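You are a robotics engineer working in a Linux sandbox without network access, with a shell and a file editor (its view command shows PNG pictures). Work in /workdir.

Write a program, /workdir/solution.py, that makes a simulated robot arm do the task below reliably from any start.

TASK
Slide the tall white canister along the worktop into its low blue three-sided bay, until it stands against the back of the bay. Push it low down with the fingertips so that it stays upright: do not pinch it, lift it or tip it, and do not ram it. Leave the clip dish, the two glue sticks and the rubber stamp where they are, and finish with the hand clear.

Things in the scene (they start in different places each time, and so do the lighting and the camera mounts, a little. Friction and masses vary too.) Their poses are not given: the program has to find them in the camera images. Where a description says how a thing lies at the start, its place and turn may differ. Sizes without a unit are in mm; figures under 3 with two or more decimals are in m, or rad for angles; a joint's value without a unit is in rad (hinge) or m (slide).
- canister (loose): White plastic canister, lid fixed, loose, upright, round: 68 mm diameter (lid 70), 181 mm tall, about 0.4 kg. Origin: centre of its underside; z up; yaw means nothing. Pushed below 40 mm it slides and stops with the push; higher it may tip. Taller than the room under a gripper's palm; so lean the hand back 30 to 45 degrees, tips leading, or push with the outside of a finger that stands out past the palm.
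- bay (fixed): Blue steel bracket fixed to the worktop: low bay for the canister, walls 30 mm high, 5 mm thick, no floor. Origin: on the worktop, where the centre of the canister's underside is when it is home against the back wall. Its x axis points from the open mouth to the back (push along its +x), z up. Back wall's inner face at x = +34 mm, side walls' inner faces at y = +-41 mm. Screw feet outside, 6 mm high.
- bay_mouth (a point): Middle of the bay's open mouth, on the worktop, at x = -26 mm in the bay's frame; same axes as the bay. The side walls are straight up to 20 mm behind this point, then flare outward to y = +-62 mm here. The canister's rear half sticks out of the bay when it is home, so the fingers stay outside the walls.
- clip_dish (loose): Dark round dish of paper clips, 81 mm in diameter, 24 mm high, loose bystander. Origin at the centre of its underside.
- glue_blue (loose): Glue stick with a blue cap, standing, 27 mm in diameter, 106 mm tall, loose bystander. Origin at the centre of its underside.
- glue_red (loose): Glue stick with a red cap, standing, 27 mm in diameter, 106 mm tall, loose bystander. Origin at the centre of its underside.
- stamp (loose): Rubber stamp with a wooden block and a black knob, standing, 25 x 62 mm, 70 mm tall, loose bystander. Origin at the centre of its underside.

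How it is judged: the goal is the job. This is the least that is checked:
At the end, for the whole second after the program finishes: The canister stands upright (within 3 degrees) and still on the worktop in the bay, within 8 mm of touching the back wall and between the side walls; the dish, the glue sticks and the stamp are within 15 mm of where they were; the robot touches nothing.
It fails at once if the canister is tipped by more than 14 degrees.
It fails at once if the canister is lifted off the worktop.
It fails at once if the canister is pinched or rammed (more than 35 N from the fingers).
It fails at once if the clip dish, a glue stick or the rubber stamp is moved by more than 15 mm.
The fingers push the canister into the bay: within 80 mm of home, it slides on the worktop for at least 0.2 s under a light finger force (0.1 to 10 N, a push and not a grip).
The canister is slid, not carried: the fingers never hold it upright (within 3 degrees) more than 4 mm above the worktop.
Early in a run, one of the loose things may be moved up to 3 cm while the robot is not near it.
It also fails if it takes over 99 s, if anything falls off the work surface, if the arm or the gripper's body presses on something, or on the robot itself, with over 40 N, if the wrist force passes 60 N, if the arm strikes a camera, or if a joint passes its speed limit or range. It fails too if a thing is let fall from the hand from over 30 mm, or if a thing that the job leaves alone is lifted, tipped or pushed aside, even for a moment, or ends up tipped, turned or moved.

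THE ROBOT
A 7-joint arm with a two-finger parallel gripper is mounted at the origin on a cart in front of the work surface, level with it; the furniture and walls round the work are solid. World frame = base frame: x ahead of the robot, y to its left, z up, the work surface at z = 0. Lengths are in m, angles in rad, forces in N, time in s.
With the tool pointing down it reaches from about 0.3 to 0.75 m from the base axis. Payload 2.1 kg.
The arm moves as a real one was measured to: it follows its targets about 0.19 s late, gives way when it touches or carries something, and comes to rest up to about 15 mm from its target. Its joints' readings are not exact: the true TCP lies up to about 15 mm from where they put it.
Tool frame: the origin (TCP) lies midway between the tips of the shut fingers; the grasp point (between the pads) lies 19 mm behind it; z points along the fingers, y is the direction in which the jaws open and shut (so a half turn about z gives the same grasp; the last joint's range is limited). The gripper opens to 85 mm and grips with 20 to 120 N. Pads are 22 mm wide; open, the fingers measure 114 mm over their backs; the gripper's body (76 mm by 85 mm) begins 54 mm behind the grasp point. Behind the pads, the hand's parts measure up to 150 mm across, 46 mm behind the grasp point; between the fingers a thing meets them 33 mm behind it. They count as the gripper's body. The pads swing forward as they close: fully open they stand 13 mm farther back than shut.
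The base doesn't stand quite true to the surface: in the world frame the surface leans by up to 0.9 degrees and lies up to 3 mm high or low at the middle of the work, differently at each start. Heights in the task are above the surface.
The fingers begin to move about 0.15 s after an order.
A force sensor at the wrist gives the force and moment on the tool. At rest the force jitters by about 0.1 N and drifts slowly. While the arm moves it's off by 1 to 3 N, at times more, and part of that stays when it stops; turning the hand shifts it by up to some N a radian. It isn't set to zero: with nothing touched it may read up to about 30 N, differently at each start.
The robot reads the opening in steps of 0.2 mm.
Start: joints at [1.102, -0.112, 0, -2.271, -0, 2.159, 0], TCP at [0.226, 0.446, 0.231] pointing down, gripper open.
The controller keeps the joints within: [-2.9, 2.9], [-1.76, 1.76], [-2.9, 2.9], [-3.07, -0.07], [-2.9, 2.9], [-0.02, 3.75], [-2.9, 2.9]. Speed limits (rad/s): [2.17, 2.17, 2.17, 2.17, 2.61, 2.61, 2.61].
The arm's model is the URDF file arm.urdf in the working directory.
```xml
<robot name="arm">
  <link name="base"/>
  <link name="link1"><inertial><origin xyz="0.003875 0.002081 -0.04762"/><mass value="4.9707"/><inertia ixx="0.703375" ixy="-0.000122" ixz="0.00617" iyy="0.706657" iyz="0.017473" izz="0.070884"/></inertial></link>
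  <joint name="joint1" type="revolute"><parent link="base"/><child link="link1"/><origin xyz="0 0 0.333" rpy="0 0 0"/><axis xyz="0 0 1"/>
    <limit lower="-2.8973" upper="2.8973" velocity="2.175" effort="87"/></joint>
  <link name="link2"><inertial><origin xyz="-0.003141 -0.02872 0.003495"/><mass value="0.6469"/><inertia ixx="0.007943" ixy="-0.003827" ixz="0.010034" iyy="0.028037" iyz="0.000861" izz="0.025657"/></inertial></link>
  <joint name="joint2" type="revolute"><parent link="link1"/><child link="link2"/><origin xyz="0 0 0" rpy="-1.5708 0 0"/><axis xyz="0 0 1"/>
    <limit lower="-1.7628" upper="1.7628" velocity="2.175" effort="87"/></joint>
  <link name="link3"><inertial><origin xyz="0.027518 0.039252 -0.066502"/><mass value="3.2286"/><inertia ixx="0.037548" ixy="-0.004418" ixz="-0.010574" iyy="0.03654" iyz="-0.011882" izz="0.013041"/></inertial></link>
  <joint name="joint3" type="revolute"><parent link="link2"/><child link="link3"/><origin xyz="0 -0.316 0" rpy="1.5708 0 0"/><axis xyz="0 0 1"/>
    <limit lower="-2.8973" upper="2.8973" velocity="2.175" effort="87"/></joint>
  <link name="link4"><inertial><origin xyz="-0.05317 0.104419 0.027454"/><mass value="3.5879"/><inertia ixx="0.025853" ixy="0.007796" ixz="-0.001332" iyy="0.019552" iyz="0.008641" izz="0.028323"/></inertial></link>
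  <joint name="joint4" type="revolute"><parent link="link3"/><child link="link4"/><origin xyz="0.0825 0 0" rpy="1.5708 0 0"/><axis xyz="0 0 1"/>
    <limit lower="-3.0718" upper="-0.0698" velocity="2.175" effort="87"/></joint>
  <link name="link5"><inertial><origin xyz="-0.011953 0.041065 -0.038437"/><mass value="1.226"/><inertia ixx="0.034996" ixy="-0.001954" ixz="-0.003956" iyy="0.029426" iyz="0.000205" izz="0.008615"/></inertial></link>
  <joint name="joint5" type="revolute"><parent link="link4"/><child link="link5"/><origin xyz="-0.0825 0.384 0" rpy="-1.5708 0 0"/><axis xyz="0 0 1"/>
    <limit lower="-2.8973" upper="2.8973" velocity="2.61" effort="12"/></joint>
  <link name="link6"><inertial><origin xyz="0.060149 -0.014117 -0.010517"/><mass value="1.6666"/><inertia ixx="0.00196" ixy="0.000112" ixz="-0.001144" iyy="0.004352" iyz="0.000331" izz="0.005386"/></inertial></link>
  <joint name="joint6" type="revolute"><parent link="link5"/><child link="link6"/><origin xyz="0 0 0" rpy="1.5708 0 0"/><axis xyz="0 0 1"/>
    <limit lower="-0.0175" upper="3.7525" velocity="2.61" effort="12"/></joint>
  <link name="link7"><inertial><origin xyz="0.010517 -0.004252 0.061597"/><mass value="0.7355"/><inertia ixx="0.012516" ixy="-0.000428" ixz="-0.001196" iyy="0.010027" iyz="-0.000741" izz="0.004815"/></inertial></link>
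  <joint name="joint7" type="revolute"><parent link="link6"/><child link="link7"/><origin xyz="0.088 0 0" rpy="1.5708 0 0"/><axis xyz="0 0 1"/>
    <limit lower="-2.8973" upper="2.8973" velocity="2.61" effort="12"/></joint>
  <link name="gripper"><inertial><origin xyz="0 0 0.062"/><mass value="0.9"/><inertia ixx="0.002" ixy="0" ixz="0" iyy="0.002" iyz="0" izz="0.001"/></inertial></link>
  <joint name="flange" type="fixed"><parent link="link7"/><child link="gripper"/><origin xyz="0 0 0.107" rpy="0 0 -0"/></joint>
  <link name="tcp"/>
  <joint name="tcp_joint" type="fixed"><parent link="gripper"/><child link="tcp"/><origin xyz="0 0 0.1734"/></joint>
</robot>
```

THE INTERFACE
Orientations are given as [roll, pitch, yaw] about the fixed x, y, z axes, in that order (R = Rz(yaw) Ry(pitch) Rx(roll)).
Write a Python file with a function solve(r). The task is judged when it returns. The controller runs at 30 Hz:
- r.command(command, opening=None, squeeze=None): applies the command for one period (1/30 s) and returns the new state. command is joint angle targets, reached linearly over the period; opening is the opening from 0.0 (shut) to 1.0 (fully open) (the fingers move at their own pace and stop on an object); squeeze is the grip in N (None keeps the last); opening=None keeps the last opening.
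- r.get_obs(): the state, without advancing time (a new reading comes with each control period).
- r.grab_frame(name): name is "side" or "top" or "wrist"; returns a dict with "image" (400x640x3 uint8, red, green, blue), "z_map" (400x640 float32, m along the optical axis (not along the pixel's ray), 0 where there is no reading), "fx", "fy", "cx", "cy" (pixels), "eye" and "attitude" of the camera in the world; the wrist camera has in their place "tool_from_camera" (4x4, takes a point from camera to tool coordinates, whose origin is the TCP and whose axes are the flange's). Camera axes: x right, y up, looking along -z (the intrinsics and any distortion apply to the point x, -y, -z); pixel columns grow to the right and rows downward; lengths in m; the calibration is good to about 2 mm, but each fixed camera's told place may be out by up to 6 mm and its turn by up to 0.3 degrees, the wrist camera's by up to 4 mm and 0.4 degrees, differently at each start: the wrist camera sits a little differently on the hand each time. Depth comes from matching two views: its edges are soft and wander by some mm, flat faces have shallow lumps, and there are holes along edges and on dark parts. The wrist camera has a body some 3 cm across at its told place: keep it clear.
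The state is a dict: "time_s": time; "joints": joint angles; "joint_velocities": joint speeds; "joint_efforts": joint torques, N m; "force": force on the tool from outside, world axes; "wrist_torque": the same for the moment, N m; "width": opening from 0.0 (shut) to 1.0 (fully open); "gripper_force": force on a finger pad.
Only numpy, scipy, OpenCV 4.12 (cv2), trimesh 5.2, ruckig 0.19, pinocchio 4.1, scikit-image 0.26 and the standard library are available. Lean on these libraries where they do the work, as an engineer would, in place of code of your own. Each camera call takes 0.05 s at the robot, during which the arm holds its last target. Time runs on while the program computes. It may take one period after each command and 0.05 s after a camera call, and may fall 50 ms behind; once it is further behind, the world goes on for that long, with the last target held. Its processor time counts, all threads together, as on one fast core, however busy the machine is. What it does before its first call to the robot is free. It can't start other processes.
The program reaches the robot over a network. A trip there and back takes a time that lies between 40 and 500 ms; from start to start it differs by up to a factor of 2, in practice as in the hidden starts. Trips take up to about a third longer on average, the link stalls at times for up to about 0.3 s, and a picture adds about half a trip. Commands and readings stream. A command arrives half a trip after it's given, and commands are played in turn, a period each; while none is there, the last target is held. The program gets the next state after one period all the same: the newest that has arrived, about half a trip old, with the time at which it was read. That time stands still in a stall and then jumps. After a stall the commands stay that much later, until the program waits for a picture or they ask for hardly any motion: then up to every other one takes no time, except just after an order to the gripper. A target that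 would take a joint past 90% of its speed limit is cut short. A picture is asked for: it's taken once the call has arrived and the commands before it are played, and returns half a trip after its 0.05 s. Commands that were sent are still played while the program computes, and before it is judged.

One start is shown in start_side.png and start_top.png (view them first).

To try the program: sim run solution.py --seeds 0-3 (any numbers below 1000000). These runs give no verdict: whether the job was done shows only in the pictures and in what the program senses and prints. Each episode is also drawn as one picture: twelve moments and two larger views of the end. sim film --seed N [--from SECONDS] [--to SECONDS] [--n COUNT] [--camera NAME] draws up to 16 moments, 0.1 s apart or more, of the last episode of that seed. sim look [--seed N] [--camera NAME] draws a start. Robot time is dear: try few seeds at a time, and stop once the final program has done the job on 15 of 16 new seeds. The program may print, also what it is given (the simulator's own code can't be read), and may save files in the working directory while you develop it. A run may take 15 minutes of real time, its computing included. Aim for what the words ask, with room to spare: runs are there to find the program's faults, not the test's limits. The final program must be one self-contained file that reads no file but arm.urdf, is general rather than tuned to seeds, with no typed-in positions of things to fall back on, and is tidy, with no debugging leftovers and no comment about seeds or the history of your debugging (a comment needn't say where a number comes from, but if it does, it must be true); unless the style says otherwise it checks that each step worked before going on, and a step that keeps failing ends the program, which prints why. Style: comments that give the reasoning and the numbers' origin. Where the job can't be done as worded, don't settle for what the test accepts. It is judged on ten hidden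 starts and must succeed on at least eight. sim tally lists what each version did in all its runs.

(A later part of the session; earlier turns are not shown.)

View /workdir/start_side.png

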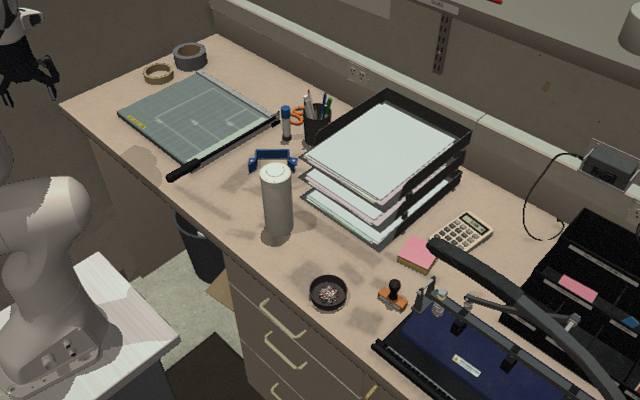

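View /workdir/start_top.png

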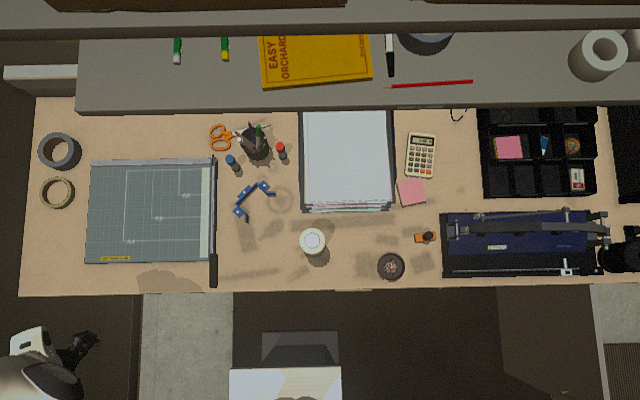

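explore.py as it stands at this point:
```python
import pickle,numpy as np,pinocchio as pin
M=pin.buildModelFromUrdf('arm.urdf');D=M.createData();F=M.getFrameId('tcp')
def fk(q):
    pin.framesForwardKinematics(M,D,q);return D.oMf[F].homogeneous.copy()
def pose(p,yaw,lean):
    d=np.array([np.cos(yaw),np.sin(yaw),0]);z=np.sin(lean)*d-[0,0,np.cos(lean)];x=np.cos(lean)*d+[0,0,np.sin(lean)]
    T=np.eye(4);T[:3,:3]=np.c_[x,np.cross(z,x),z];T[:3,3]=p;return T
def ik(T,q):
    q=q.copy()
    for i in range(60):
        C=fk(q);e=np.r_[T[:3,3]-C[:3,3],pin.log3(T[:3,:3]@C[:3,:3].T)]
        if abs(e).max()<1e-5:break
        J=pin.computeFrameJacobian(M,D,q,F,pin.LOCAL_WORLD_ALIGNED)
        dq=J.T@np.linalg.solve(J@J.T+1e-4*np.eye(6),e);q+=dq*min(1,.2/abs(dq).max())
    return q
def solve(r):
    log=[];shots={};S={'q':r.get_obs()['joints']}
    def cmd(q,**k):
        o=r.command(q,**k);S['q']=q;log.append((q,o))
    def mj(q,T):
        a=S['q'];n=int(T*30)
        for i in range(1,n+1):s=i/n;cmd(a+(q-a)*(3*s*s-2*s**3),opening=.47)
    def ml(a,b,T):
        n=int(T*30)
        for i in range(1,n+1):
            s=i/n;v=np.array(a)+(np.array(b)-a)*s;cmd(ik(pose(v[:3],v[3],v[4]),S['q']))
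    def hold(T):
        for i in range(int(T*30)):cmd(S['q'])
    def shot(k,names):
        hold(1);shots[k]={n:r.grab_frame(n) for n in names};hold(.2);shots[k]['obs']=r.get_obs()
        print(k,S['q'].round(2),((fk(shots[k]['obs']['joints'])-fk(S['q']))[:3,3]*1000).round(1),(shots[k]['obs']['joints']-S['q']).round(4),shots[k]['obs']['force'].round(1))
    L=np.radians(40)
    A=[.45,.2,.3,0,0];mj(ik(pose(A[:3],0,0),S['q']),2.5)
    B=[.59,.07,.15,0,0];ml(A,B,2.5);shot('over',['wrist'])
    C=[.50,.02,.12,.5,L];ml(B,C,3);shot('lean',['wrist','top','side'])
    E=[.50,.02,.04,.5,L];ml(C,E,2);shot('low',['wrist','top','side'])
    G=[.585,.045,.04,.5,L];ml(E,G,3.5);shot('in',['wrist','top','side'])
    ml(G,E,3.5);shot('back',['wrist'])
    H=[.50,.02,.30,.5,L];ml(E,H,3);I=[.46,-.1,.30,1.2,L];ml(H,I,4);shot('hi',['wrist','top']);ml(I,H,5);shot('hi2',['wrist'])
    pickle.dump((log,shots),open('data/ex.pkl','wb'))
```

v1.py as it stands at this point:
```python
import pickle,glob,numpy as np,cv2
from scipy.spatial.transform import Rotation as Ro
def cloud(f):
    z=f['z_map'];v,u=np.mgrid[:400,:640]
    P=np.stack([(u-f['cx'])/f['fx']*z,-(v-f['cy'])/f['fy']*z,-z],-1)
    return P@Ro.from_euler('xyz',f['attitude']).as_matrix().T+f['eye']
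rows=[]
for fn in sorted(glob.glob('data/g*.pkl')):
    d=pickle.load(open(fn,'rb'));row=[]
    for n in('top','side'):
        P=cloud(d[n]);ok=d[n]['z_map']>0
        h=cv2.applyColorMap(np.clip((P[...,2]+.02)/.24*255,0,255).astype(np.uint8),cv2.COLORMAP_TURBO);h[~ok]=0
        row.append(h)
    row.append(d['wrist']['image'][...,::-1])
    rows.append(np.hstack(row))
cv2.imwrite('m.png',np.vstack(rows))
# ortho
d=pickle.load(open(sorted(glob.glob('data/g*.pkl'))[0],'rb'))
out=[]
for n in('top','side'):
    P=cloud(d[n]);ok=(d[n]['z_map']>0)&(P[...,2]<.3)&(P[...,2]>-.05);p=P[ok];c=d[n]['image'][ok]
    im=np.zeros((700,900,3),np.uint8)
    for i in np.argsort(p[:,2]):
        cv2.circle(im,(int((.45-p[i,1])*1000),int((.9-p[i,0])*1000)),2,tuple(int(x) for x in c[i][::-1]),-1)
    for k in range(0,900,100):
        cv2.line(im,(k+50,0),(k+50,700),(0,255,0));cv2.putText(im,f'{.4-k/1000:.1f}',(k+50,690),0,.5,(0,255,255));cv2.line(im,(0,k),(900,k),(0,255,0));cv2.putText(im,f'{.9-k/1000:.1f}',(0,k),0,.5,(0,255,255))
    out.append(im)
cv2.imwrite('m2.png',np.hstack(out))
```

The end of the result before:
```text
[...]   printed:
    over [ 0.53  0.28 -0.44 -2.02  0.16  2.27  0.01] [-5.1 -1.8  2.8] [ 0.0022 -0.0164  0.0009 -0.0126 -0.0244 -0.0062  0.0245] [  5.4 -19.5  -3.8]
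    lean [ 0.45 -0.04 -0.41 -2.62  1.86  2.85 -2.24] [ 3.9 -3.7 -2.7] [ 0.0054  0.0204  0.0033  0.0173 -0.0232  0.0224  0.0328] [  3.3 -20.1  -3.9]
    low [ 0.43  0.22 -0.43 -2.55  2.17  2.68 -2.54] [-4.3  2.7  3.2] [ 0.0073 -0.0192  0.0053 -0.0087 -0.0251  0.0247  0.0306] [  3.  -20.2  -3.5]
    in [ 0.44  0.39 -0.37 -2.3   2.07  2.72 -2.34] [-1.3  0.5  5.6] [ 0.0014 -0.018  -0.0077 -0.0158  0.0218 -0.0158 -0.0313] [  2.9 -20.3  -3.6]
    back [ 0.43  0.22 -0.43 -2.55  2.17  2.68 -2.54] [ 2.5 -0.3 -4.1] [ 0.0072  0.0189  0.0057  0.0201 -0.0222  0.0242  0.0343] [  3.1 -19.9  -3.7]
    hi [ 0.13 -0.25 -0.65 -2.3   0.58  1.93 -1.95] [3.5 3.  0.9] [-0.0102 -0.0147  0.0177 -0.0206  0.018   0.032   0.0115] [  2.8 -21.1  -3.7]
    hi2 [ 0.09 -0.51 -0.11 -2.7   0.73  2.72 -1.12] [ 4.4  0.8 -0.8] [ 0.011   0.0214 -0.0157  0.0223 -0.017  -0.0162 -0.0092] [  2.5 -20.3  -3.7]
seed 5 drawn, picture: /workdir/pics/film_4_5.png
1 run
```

```bash
cd /workdir; cat > v3.py <<'E'
import pickle,numpy as np,cv2
from explore import *
log,sh=pickle.load(open('data/ex.pkl','rb'))
def dm(f):
    h=cv2.applyColorMap(np.clip(f['z_map']/.4*255,0,255).astype(np.uint8),cv2.COLORMAP_TURBO);h[f['z_map']==0]=0;return h
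I=lambda k,n:sh[k][n]['image'][...,::-1]
cv2.imwrite('m.png',np.vstack([np.hstack([I('over','wrist'),I('lean','wrist'),I('low','wrist')]),np.hstack([I('in','wrist'),dm(sh['in']['wrist']),dm(sh['low']['wrist'])]),np.hstack([I('in','top'),I('in','side'),I('hi','top')])]))
try:
    import matplotlib;matplotlib.use('Agg');import matplotlib.pyplot as P
    qc=np.array([l[0] for l in log]);q=np.array([l[1]['joints'] for l in log]);t=np.array([l[1]['time_s'] for l in log])
    f,a=P.subplots(9,1,figsize=(18,14))
    for j in range(7):a[j].plot(t,qc[:,j]);a[j].plot(t,q[:,j]);a[j].twinx().plot(t[10:],q[10:,j]-qc[:-10,j],'g')
    a[7].plot(t[10:],[(fk(x)-fk(y))[:3,3]*1e3 for x,y in zip(q[10:],qc[:-10])]);a[7].grid()
    a[8].plot(t,[l[1]['force']-log[0][1]['force'] for l in log]);P.tight_layout();P.savefig('m2.png')
except Exception as e:print(e)
E
python3 v3.py
```

View /workdir/m.png

View /workdir/pics/film_4_5.png

```text
No module named 'matplotlib'
```

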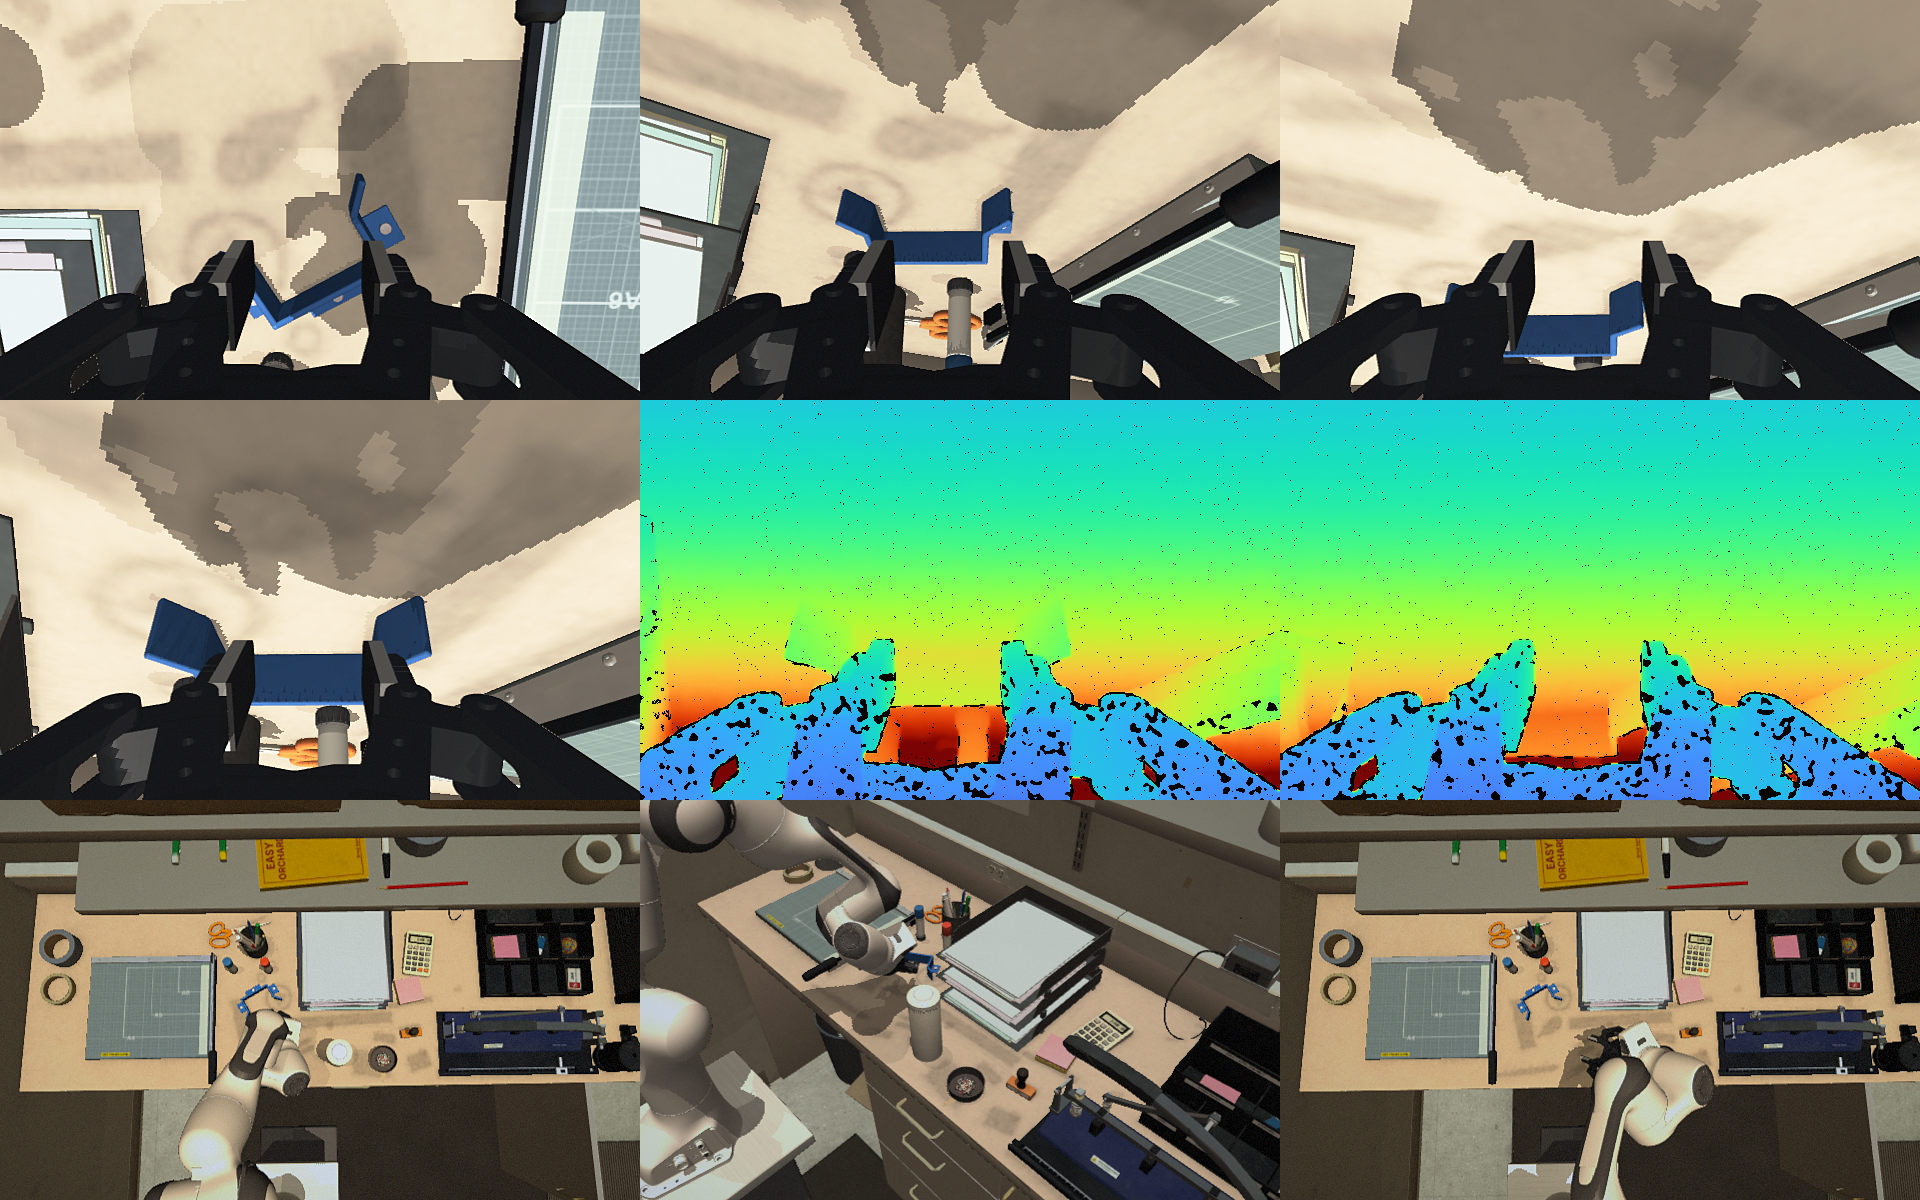

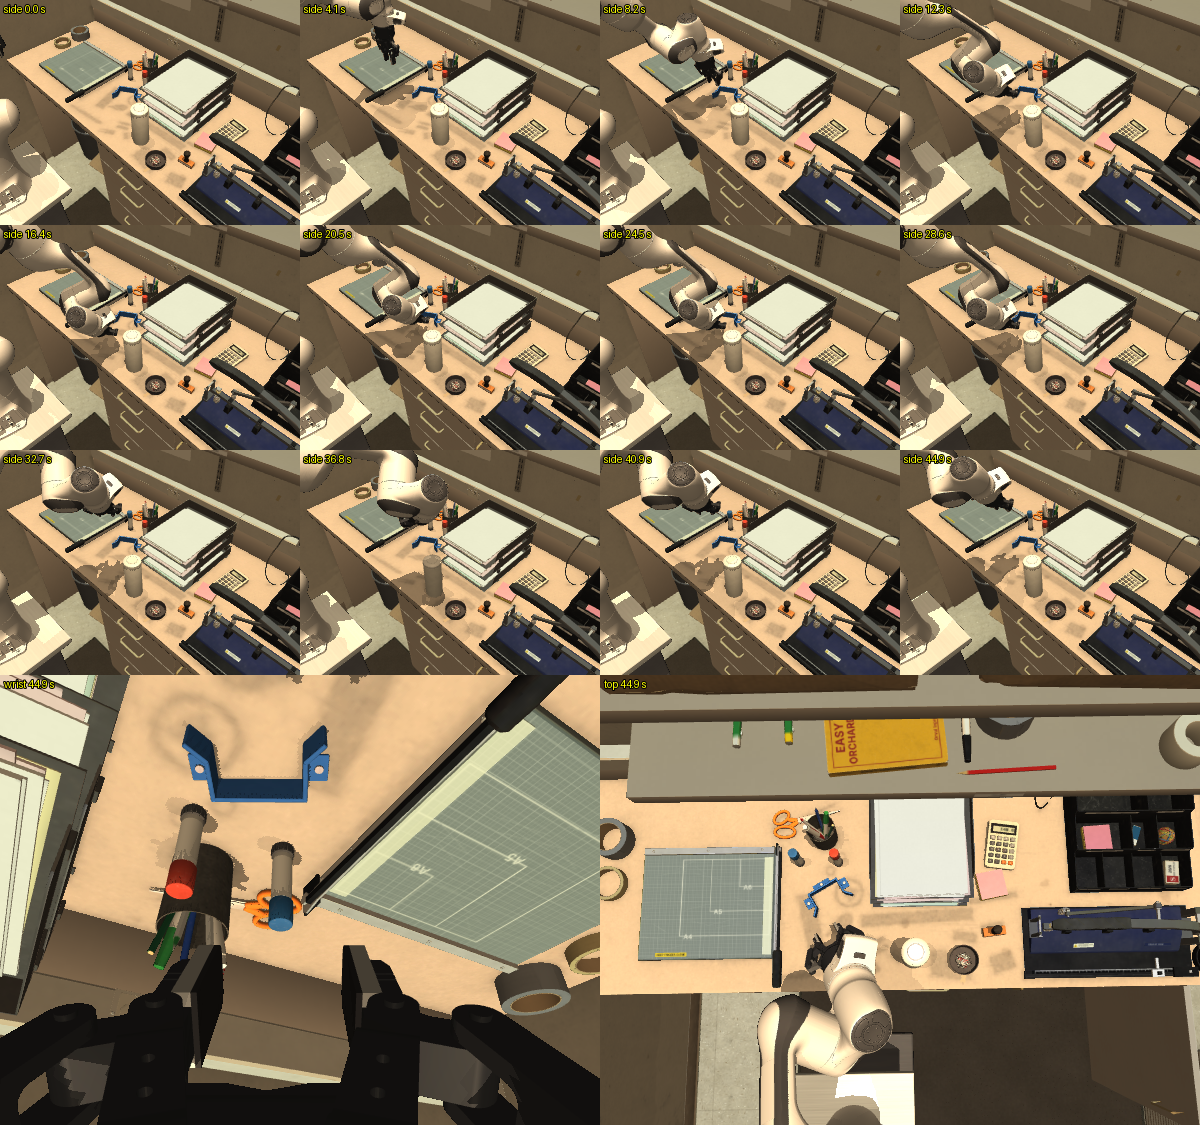

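```bash
cd /workdir; cat > plot.py <<'E'
import numpy as np,cv2
def plot(t,panels,fn,W=1800,H=260):
    out=[]
    for name,Y in panels:
        Y=np.array(Y).reshape(len(t),-1);im=np.full((H,W,3),255,np.uint8);lo,hi=np.nanmin(Y),np.nanmax(Y)+1e-9
        fy=lambda y:(H-10-(y-lo)/(hi-lo)*(H-20));fx=lambda x:50+(x-t[0])/(t[-1]-t[0])*(W-60)
        for y in np.linspace(lo,hi,6):cv2.line(im,(50,int(fy(y))),(W,int(fy(y))),(220,)*3);cv2.putText(im,f'{y:.3g}',(0,int(fy(y))),0,.4,0)
        for x in np.arange(np.ceil(t[0]),t[-1],2):cv2.line(im,(int(fx(x)),0),(int(fx(x)),H),(220,)*3);cv2.putText(im,f'{x:.0f}',(int(fx(x)),H-2),0,.4,0)
        for y,c in zip(Y.T,[(0,0,255),(0,160,0),(255,0,0),(0,0,0),(0,180,200),(200,0,200),(200,200,0)]):cv2.polylines(im,[np.c_[fx(t),fy(y)].astype(np.int32)],False,c)
        cv2.putText(im,name,(60,15),0,.6,0);out.append(im)
    cv2.imwrite(fn,np.vstack(out))
E
cat > v4.py <<'E'
import pickle,numpy as np,cv2
from explore import *
from plot import plot
log,sh=pickle.load(open('data/ex.pkl','rb'))
qc=np.array([l[0] for l in log]);q=np.array([l[1]['joints'] for l in log]);t=np.array([l[1]['time_s'] for l in log])
n=12
plot(t[n:],[('q',q[n:]),('cmd xyz',[fk(x)[:3,3] for x in qc[:-n]]),('err',np.clip([(fk(x)-fk(y))[:3,3]*1e3 for x,y in zip(q[n:],qc[:-n])],-15,15)),('F',[l[1]['force']-log[0][1]['force'] for l in log[n:]])],'m.png')
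print(log[-1][1]['width'])
for k in sh:
    f=sh[k]['wrist'];z=f['z_map'];v,u=np.mgrid[:400,:640]
    P=np.stack([(u-f['cx'])/f['fx']*z,-(v-f['cy'])/f['fy']*z,-z],-1)
    Tc=f['tool_from_camera'];Pt=P@Tc[:3,:3].T+Tc[:3,3]
    T=fk(sh[k]['obs']['joints']);W=Pt@T[:3,:3].T+T[:3,3]
    p=W[(z>0)&(abs(W[...,2])<.025)&(Pt[...,2]>-.06)&(z<.45)];p=p[abs(p[:,2]-np.median(p[:,2]))<.008]
    A=np.c_[p[:,:2]-T[:2,3],np.ones(len(p))];kk=np.ones(len(p),bool)
    for th in(.005,.003,.002,.002): c=np.linalg.lstsq(A[kk],p[kk,2],rcond=None)[0];kk=abs(A@c-p[:,2])<th
    im=f['image'].astype(float);bl=(im[...,2]>1.6*im[...,0]+10)&(z>0)&(W[...,2]<.04)
    print(k,T[:3,3].round(3),c.round(4),(A@c-p[:,2])[kk].std().round(5),W[bl].mean(0).round(4) if bl.any() else '')
    if k=='low':
        m=(z>0)&(Pt[...,2]<.01)&(W[...,2]>.015)&(z<.17);g=Pt[m]
        for z0 in np.arange(-.09,.01,.005):
            s=g[(g[:,2]>z0)&(g[:,2]<z0+.005)]
            if len(s)>20 and (s[:,1]>0).any() and (s[:,1]<0).any():print('  ',round(z0,3),len(s),np.percentile(s[:,0],[2,50,98]).round(4),np.percentile(s[s[:,1]>0,1],[2,98]).round(4),np.percentile(s[s[:,1]<0,1],[2,98]).round(4))
    if k in('over','hi2','in'):
        # ortho of image on planes
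        pass
E
python3 v4.py
```

View /workdir/m.png

```text
0.47065573770491803
over [0.585 0.068 0.153] [0.0257 0.004  0.0055] 0.00071 [0.6453 0.0743 0.0231]
lean [0.504 0.016 0.117] [0.0051 0.0011 0.0011] 0.0006 [0.633  0.0605 0.0184]
low [0.496 0.023 0.043] [0.0013 0.0017 0.0002] 0.0005 [0.6281 0.0829 0.0171]
   -0.09 1709 [-0.022  -0.0201 -0.0192] [0.0106 0.0225] [-0.0221 -0.01  ]
   -0.085 3665 [-0.0207 -0.0196 -0.0137] [0.0018 0.0504] [-0.0601 -0.003 ]
   -0.08 6494 [-0.0205 -0.0145 -0.0108] [0.0006 0.0529] [-0.0601 -0.0008]
   -0.075 5866 [-0.0204 -0.0145 -0.0074] [0.0021 0.0566] [-0.0587 -0.0023]
   -0.07 3907 [-0.0204 -0.015  -0.0073] [0.0102 0.0571] [-0.0577 -0.0094]
   -0.065 2431 [-0.0199 -0.0147 -0.0014] [0.0167 0.0566] [-0.0584 -0.0165]
   -0.06 5093 [-0.016  -0.0047  0.0058] [0.0206 0.0537] [-0.0539 -0.0226]
   -0.055 6781 [-0.0159 -0.0075  0.0064] [0.0205 0.0528] [-0.0523 -0.0223]
   -0.05 2043 [-0.0164 -0.0146  0.0082] [0.0206 0.0575] [-0.0582 -0.0205]
   -0.045 1103 [-0.0166 -0.0133  0.0108] [0.0212 0.0621] [-0.0666 -0.0185]
   -0.04 1284 [-0.0145 -0.0089  0.0115] [0.0202 0.058 ] [-0.0725 -0.0192]
   -0.035 843 [-0.0145 -0.0119  0.0149] [0.0202 0.0642] [-0.0681 -0.0195]
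   -0.03 738 [-0.0143 -0.0105  0.0172] [0.0202 0.0701] [-0.0757 -0.0196]
   -0.025 747 [-0.0143 -0.0098  0.0192] [0.0202 0.0733] [-0.0493 -0.0196]
   -0.02 683 [-0.0141 -0.0098  0.0149] [0.0202 0.0628] [-0.0477 -0.0197]
   -0.015 569 [-0.0141 -0.0098  0.0204] [0.0203 0.0764] [-0.0488 -0.0196]
   -0.01 453 [-0.0142 -0.0096  0.0127] [0.0203 0.0825] [-0.0483 -0.0197]
   -0.005 219 [-0.0139 -0.0062  0.0383] [0.0203 0.0769] [-0.0735 -0.0199]
   0.0 90 [-0.0123 -0.005   0.0256] [0.0209 0.0646] [-0.0483 -0.0201]
   0.005 66 [-0.0099 -0.0015  0.0275] [0.0216 0.0836] [-0.075  -0.0205]
in [0.584 0.045 0.046] [0.0035 0.0001 0.0016] 0.0005 [0.6294 0.0575 0.0176]
back [0.502 0.02  0.036] [0.0015 0.0014 0.0003] 0.00049 [0.6334 0.0802 0.0167]
hi [ 0.464 -0.097  0.301] [ 0.0073 -0.0028 -0.0021] 0.00081 [0.6413 0.0517 0.0149]
hi2 [0.504 0.021 0.299] [0.0206 0.0083 0.0039] 0.0008 [0.6425 0.0598 0.0235]
```

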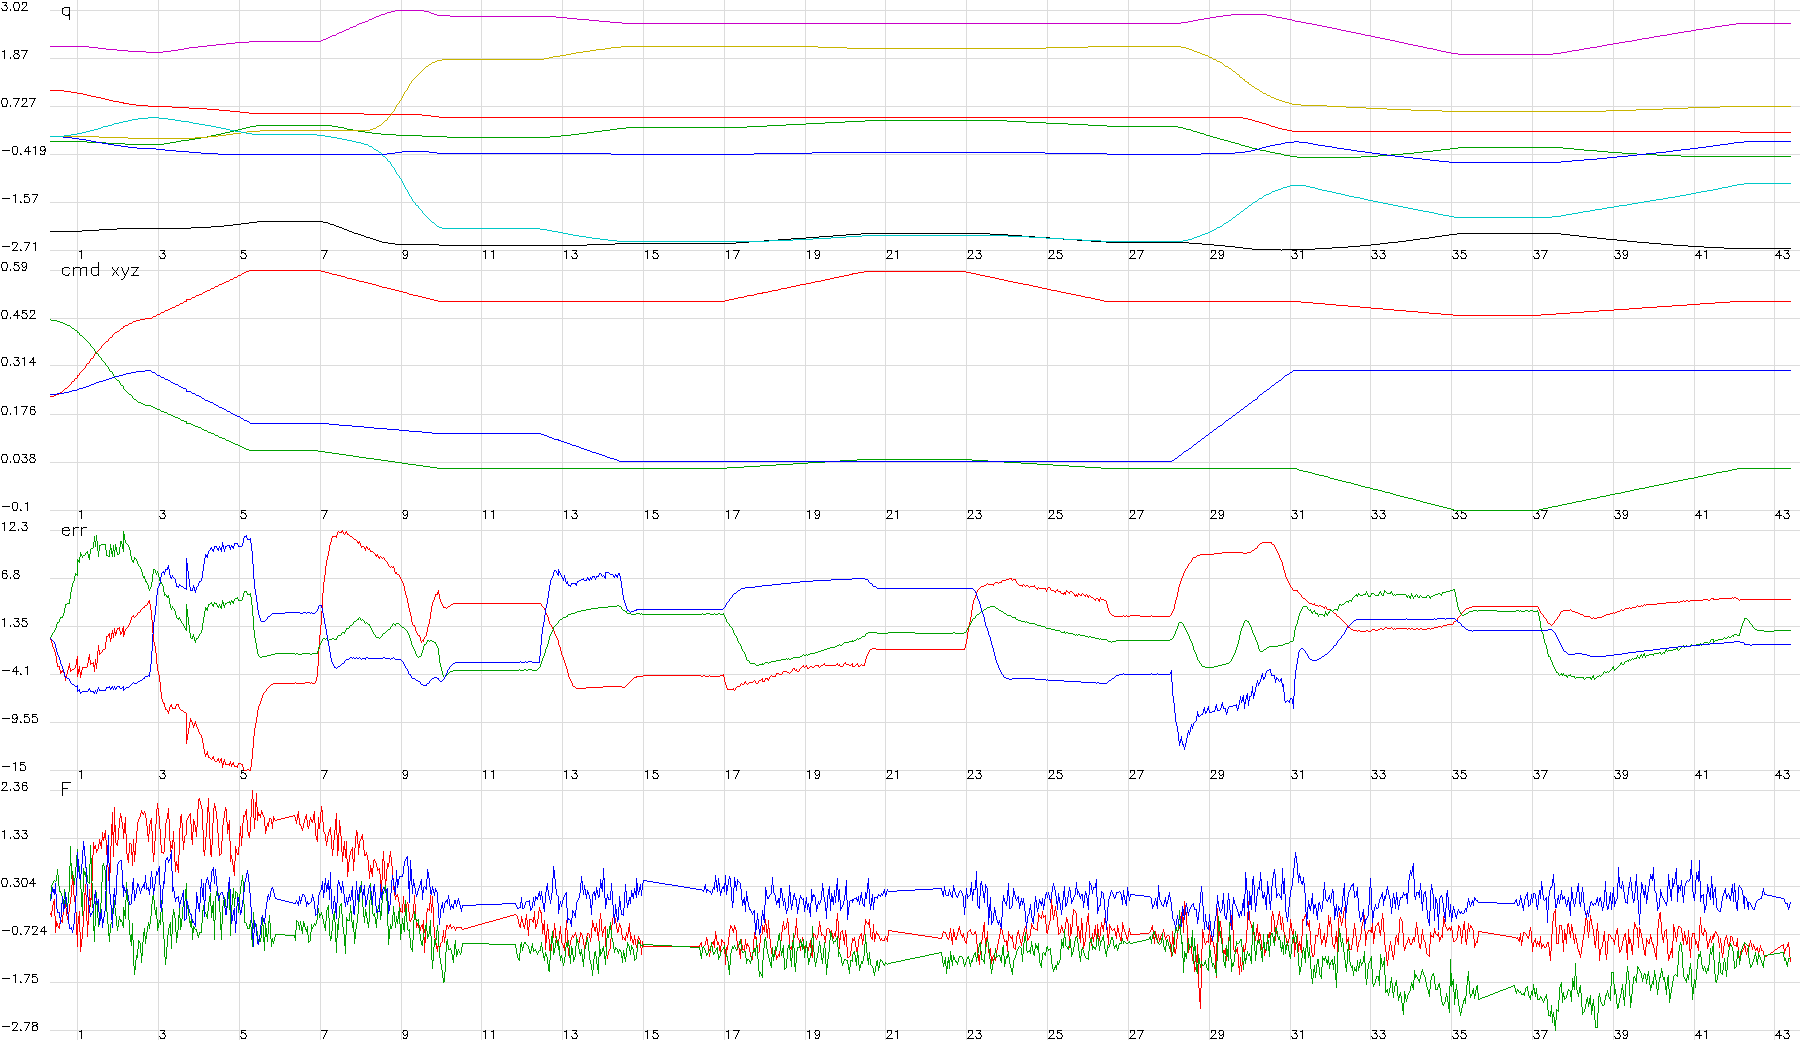

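```bash
cd /workdir; cat > v5.py <<'E'
from explore import *
np.set_printoptions(linewidth=200,suppress=True)
def ikn(T,q,q0,w):
    q=q.copy()
    for i in range(300):
        C=fk(q);e=np.r_[T[:3,3]-C[:3,3],pin.log3(T[:3,:3]@C[:3,:3].T)]
        J=pin.computeFrameJacobian(M,D,q,F,pin.LOCAL_WORLD_ALIGNED)
        Wi=np.diag(1/w);Ji=Wi@J.T@np.linalg.inv(J@Wi@J.T+1e-6*np.eye(6))
        dq=Ji@e+.3*(np.eye(7)-Ji@J)@(q0-q);q+=dq*min(1,.2/abs(dq).max())
    return q,np.linalg.svd(J)[1][-1]
L=np.radians(40)
for q0 in([0,.2,0,-2.4,1.6,2.5,-2.],[.5,.2,-.6,-2.4,1.5,2.5,-2.],[-.6,.2,.6,-2.4,1.5,2.5,-2.]):
  print(q0)
  for p,y in[((.44,-.25,.02),85),((.46,-.22,.02),70),((.42,-.22,.12),70),((.45,-.2,.02),45),((.39,-.1,.02),45),((.39,-.1,.02),20),((.4,-.1,.02),70),((.5,-.04,.02),70),((.52,0,.02),20),((.52,0,.02),48),((.6,.06,.02),20),((.6,.06,.02),48),((.53,.03,.12),20)]:
    q,s=ikn(pose(p,np.radians(y),L),np.array(q0,float),np.array(q0),np.ones(7));print(p,y,q.round(2),round(s,3))
E
python3 v5.py
cat > v6.py <<'E'
import pickle,cv2
from explore import *
log,sh=pickle.load(open('data/ex.pkl','rb'))
out=[]
for k in('hi2','over'):
  f=sh[k]['wrist'];T=fk(sh[k]['obs']['joints'])@f['tool_from_camera']
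  row=[]
  for h in(.002,.008,.032):
    zz=h+(.004 if k=='hi2' else .005)
    a=np.radians(31);c=np.array([.63,.062]);v,u=np.mgrid[:600,:600];x=(300-v)/3000;y=(300-u)/3000
    W=np.stack([c[0]+x*np.cos(a)-y*np.sin(a),c[1]+x*np.sin(a)+y*np.cos(a),zz+0*x],-1)
    P=(W-T[:3,3])@T[:3,:3]
    im=cv2.remap(f['image'][...,::-1],(f['cx']+f['fx']*P[...,0]/-P[...,2]).astype('f'),(f['cy']-f['fy']*P[...,1]/-P[...,2]).astype('f'),cv2.INTER_CUBIC).copy()
    for g in range(0,600,30):cv2.line(im,(g,0),(g,600),(0,200,0) if g!=300 else (0,0,255));cv2.line(im,(0,g),(600,g),(0,200,0) if g!=300 else (0,0,255))
    row.append(im)
  out.append(np.hstack(row))
cv2.imwrite('m.png',np.vstack(out))
E
python3 v6.py
```

View /workdir/m.png

```text
[0, 0.2, 0, -2.4, 1.6, 2.5, -2.0]
(0.44, -0.25, 0.02) 85 [-0.46  0.62 -0.32 -1.92  0.75  1.88 -2.73] 0.183
(0.46, -0.22, 0.02) 70 [-0.42  0.53 -0.31 -2.09  0.94  2.05 -2.62] 0.2
(0.42, -0.22, 0.12) 70 [-0.4   0.24 -0.39 -2.23  0.78  1.95 -2.51] 0.196
(0.45, -0.2, 0.02) 45 [-0.36  0.37 -0.3  -2.38  1.31  2.31 -2.56] 0.206
(0.39, -0.1, 0.02) 45 [-0.26  0.17 -0.25 -2.69  1.51  2.43 -2.7 ] 0.149
(0.39, -0.1, 0.02) 20 [-0.16  0.11 -0.23 -2.78  2.11  2.59 -2.78] 0.136
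(0.4, -0.1, 0.02) 70 [-0.29  0.28 -0.26 -2.5   1.07  2.25 -2.69] 0.197
(0.5, -0.04, 0.02) 70 [-0.18  0.39 -0.16 -2.32  1.17  2.3  -2.54] 0.219
(0.52, 0, 0.02) 20 [ 0.19  0.31 -0.2  -2.46  2.38  2.75 -2.66] 0.145
(0.52, 0, 0.02) 48 [-0.06  0.33 -0.08 -2.42  1.66  2.55 -2.51] 0.167
(0.6, 0.06, 0.02) 20 [ 0.36  0.47 -0.23 -2.2   2.37  2.85 -2.47] 0.131
(0.6, 0.06, 0.02) 48 [ 0.03  0.47 -0.03 -2.2   1.65  2.64 -2.35] 0.161
(0.53, 0.03, 0.12) 20 [ 0.09  0.05  0.03 -2.49  2.12  2.97 -2.3 ] 0.081
[0.5, 0.2, -0.6, -2.4, 1.5, 2.5, -2.0]
(0.44, -0.25, 0.02) 85 [-0.18  0.72 -0.64 -1.9   0.93  1.75 -2.83] 0.175
(0.46, -0.22, 0.02) 70 [-0.09  0.63 -0.66 -2.07  1.11  1.9  -2.7 ] 0.186
(0.42, -0.22, 0.12) 70 [ 0.03  0.33 -0.85 -2.21  0.9   1.85 -2.58] 0.149
(0.45, -0.2, 0.02) 45 [ 0.05  0.46 -0.73 -2.37  1.43  2.14 -2.59] 0.174
(0.39, -0.1, 0.02) 45 [ 0.27  0.23 -0.77 -2.69  1.56  2.32 -2.7 ] 0.123
(0.39, -0.1, 0.02) 20 [ 0.42  0.14 -0.79 -2.8   2.11  2.52 -2.73] 0.123
(0.4, -0.1, 0.02) 70 [ 0.16  0.37 -0.71 -2.49  1.19  2.11 -2.76] 0.157
(0.5, -0.04, 0.02) 70 [ 0.25  0.47 -0.6  -2.3   1.31  2.14 -2.59] 0.19
(0.52, 0, 0.02) 20 [ 0.69  0.38 -0.67 -2.49  2.33  2.63 -2.47] 0.171
(0.52, 0, 0.02) 48 [ 0.43  0.39 -0.58 -2.43  1.73  2.39 -2.49] 0.179
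(0.6, 0.06, 0.02) 20 [ 0.75  0.54 -0.61 -2.24  2.3   2.72 -2.25] 0.156
(0.6, 0.06, 0.02) 48 [ 0.48  0.52 -0.49 -2.21  1.75  2.45 -2.32] 0.198
(0.53, 0.03, 0.12) 20 [ 0.64  0.06 -0.53 -2.5   2.1   2.95 -2.26] 0.094
[-0.6, 0.2, 0.6, -2.4, 1.5, 2.5, -2.0]
(0.44, -0.25, 0.02) 85 [-0.87  0.59  0.12 -1.94  0.51  2.01 -2.59] 0.185
(0.46, -0.22, 0.02) 70 [-0.87  0.51  0.17 -2.12  0.72  2.19 -2.49] 0.2
(0.42, -0.22, 0.12) 70 [-0.97  0.22  0.19 -2.24  0.66  2.03 -2.43] 0.21
(0.45, -0.2, 0.02) 45 [-0.91  0.36  0.25 -2.4   1.16  2.47 -2.49] 0.197
(0.39, -0.1, 0.02) 45 [-0.86  0.17  0.34 -2.69  1.46  2.52 -2.69] 0.147
(0.39, -0.1, 0.02) 20 [-0.75  0.11  0.35 -2.77  2.12  2.64 -2.83] 0.115
(0.4, -0.1, 0.02) 70 [-0.86  0.28  0.3  -2.52  0.93  2.37 -2.61] 0.213
(0.5, -0.04, 0.02) 70 [-0.7   0.41  0.37 -2.34  0.98  2.46 -2.44] 0.197
(0.52, 0, 0.02) 20 [-0.26  0.32  0.23 -2.43  2.46  2.83 -2.84] 0.123
(0.52, 0, 0.02) 48 [-0.62  0.37  0.48 -2.42  1.57  2.72 -2.52] 0.136
(0.6, 0.06, 0.02) 20 [ 0.05  0.47  0.07 -2.16  2.48  2.94 -2.69] 0.118
(0.6, 0.06, 0.02) 48 [-0.47  0.53  0.5  -2.2   1.51  2.85 -2.35] 0.118
(0.53, 0.03, 0.12) 20 [-0.48  0.07  0.6  -2.48  2.14  3.   -2.35] 0.064
```

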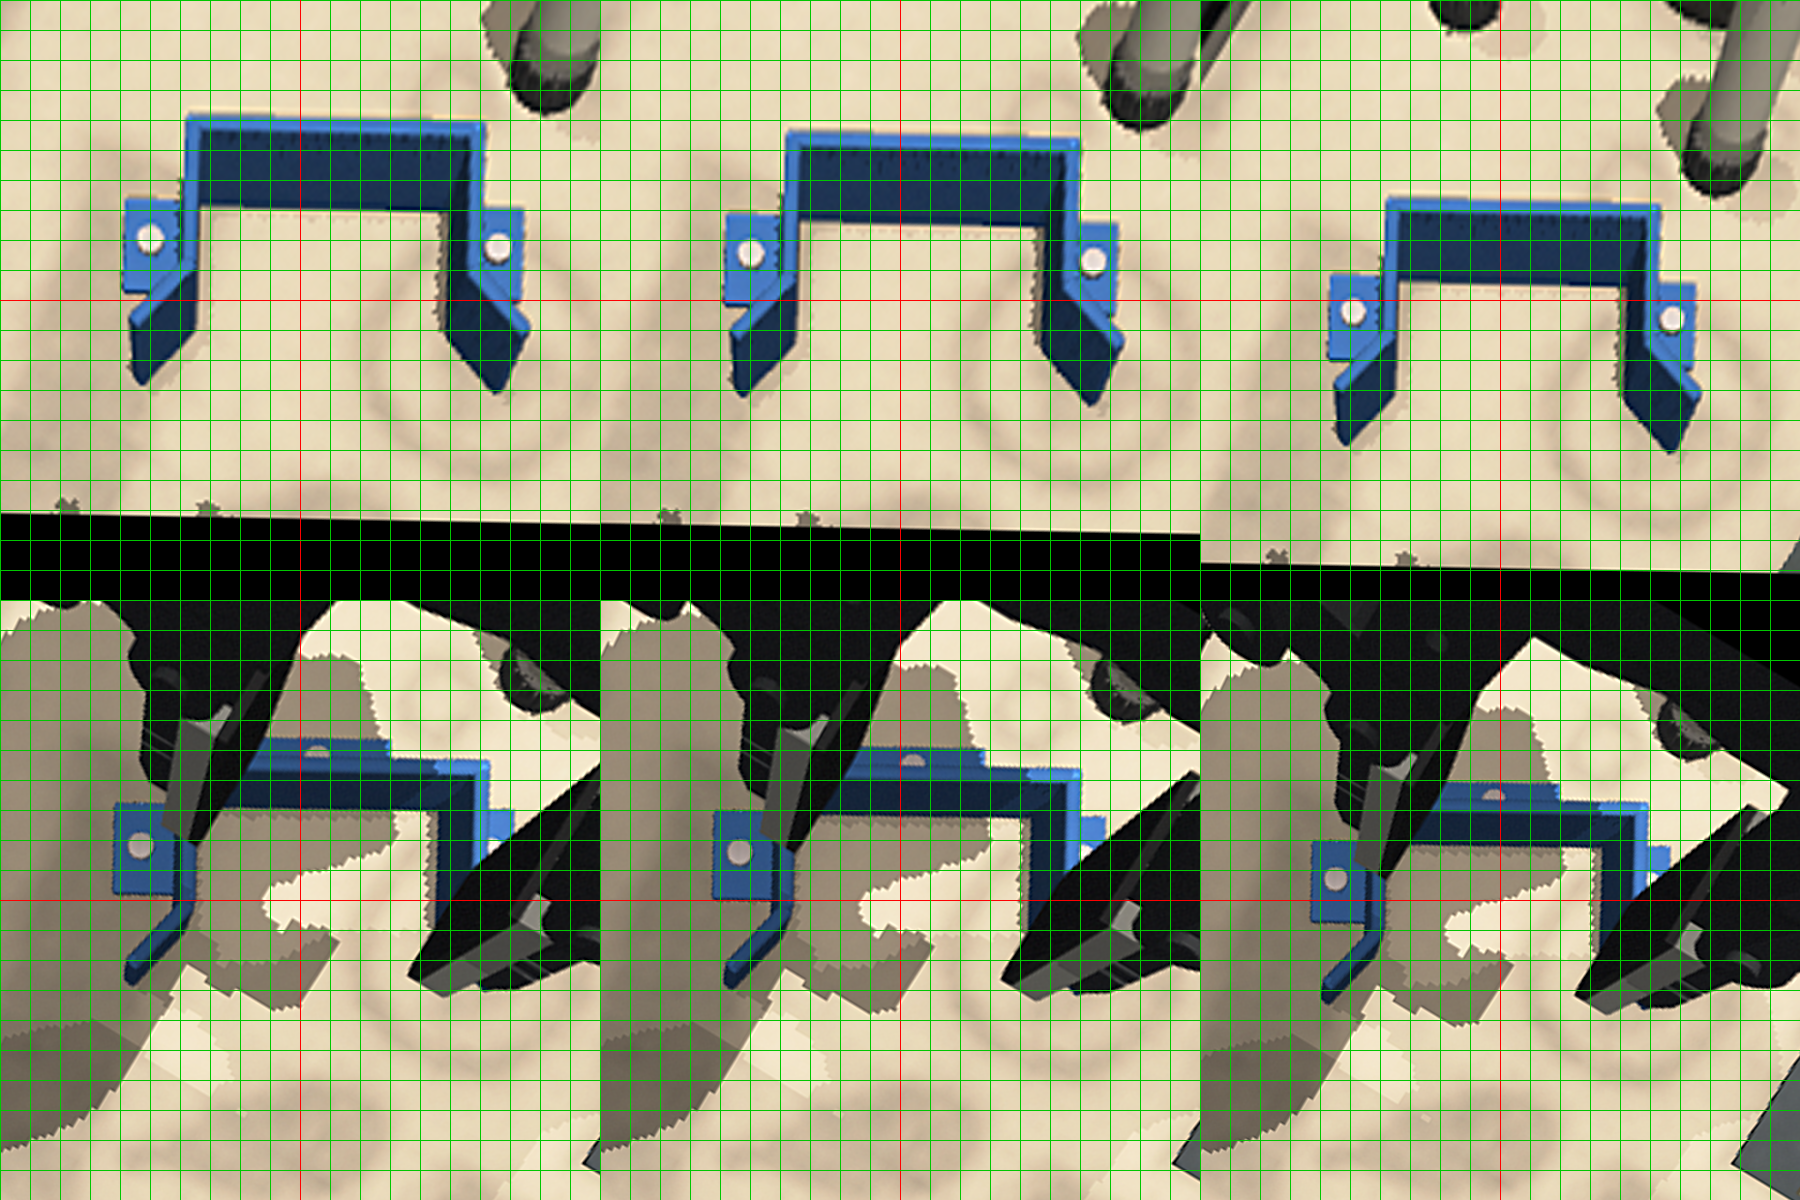

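```bash
cd /workdir; cat > v7.py <<'E'
exec(open('v1.py').read().split('rows=[]')[0])
rows=[]
for fn in sorted(glob.glob('data/g*.pkl')):
  d=pickle.load(open(fn,'rb'));row=[]
  for n in('top','top2'):
    P=cloud(d[n]);ok=d[n]['z_map']>0
    p=P[ok];p=p[(abs(p[:,2])<.03)&(p[:,0]>.38)&(p[:,0]<.8)&(p[:,1]>-.4)&(p[:,1]<.2)]
    A=np.c_[p[:,:2],np.ones(len(p))];k=np.ones(len(p),bool)
    for t in(.01,.006,.004,.004): c=np.linalg.lstsq(A[k],p[k,2],rcond=None)[0];k=abs(A@c-p[:,2])<t
    H=(P[...,2]-P[...,:2]@c[:2]-c[2]).astype('f');H[~ok]=0
    if n=='top2':H=cv2.medianBlur(H,3)
    h=cv2.applyColorMap(np.clip((H+.005)/.03*255,0,255).astype(np.uint8),cv2.COLORMAP_TURBO);h[~ok]=0
    row.append(cv2.resize(h[175:295,215:455],None,fx=4,fy=4,interpolation=0))
  rows.append(np.hstack(row))
cv2.imwrite('m.png',np.vstack(rows))
E
python3 v7.py
```

View /workdir/m.png

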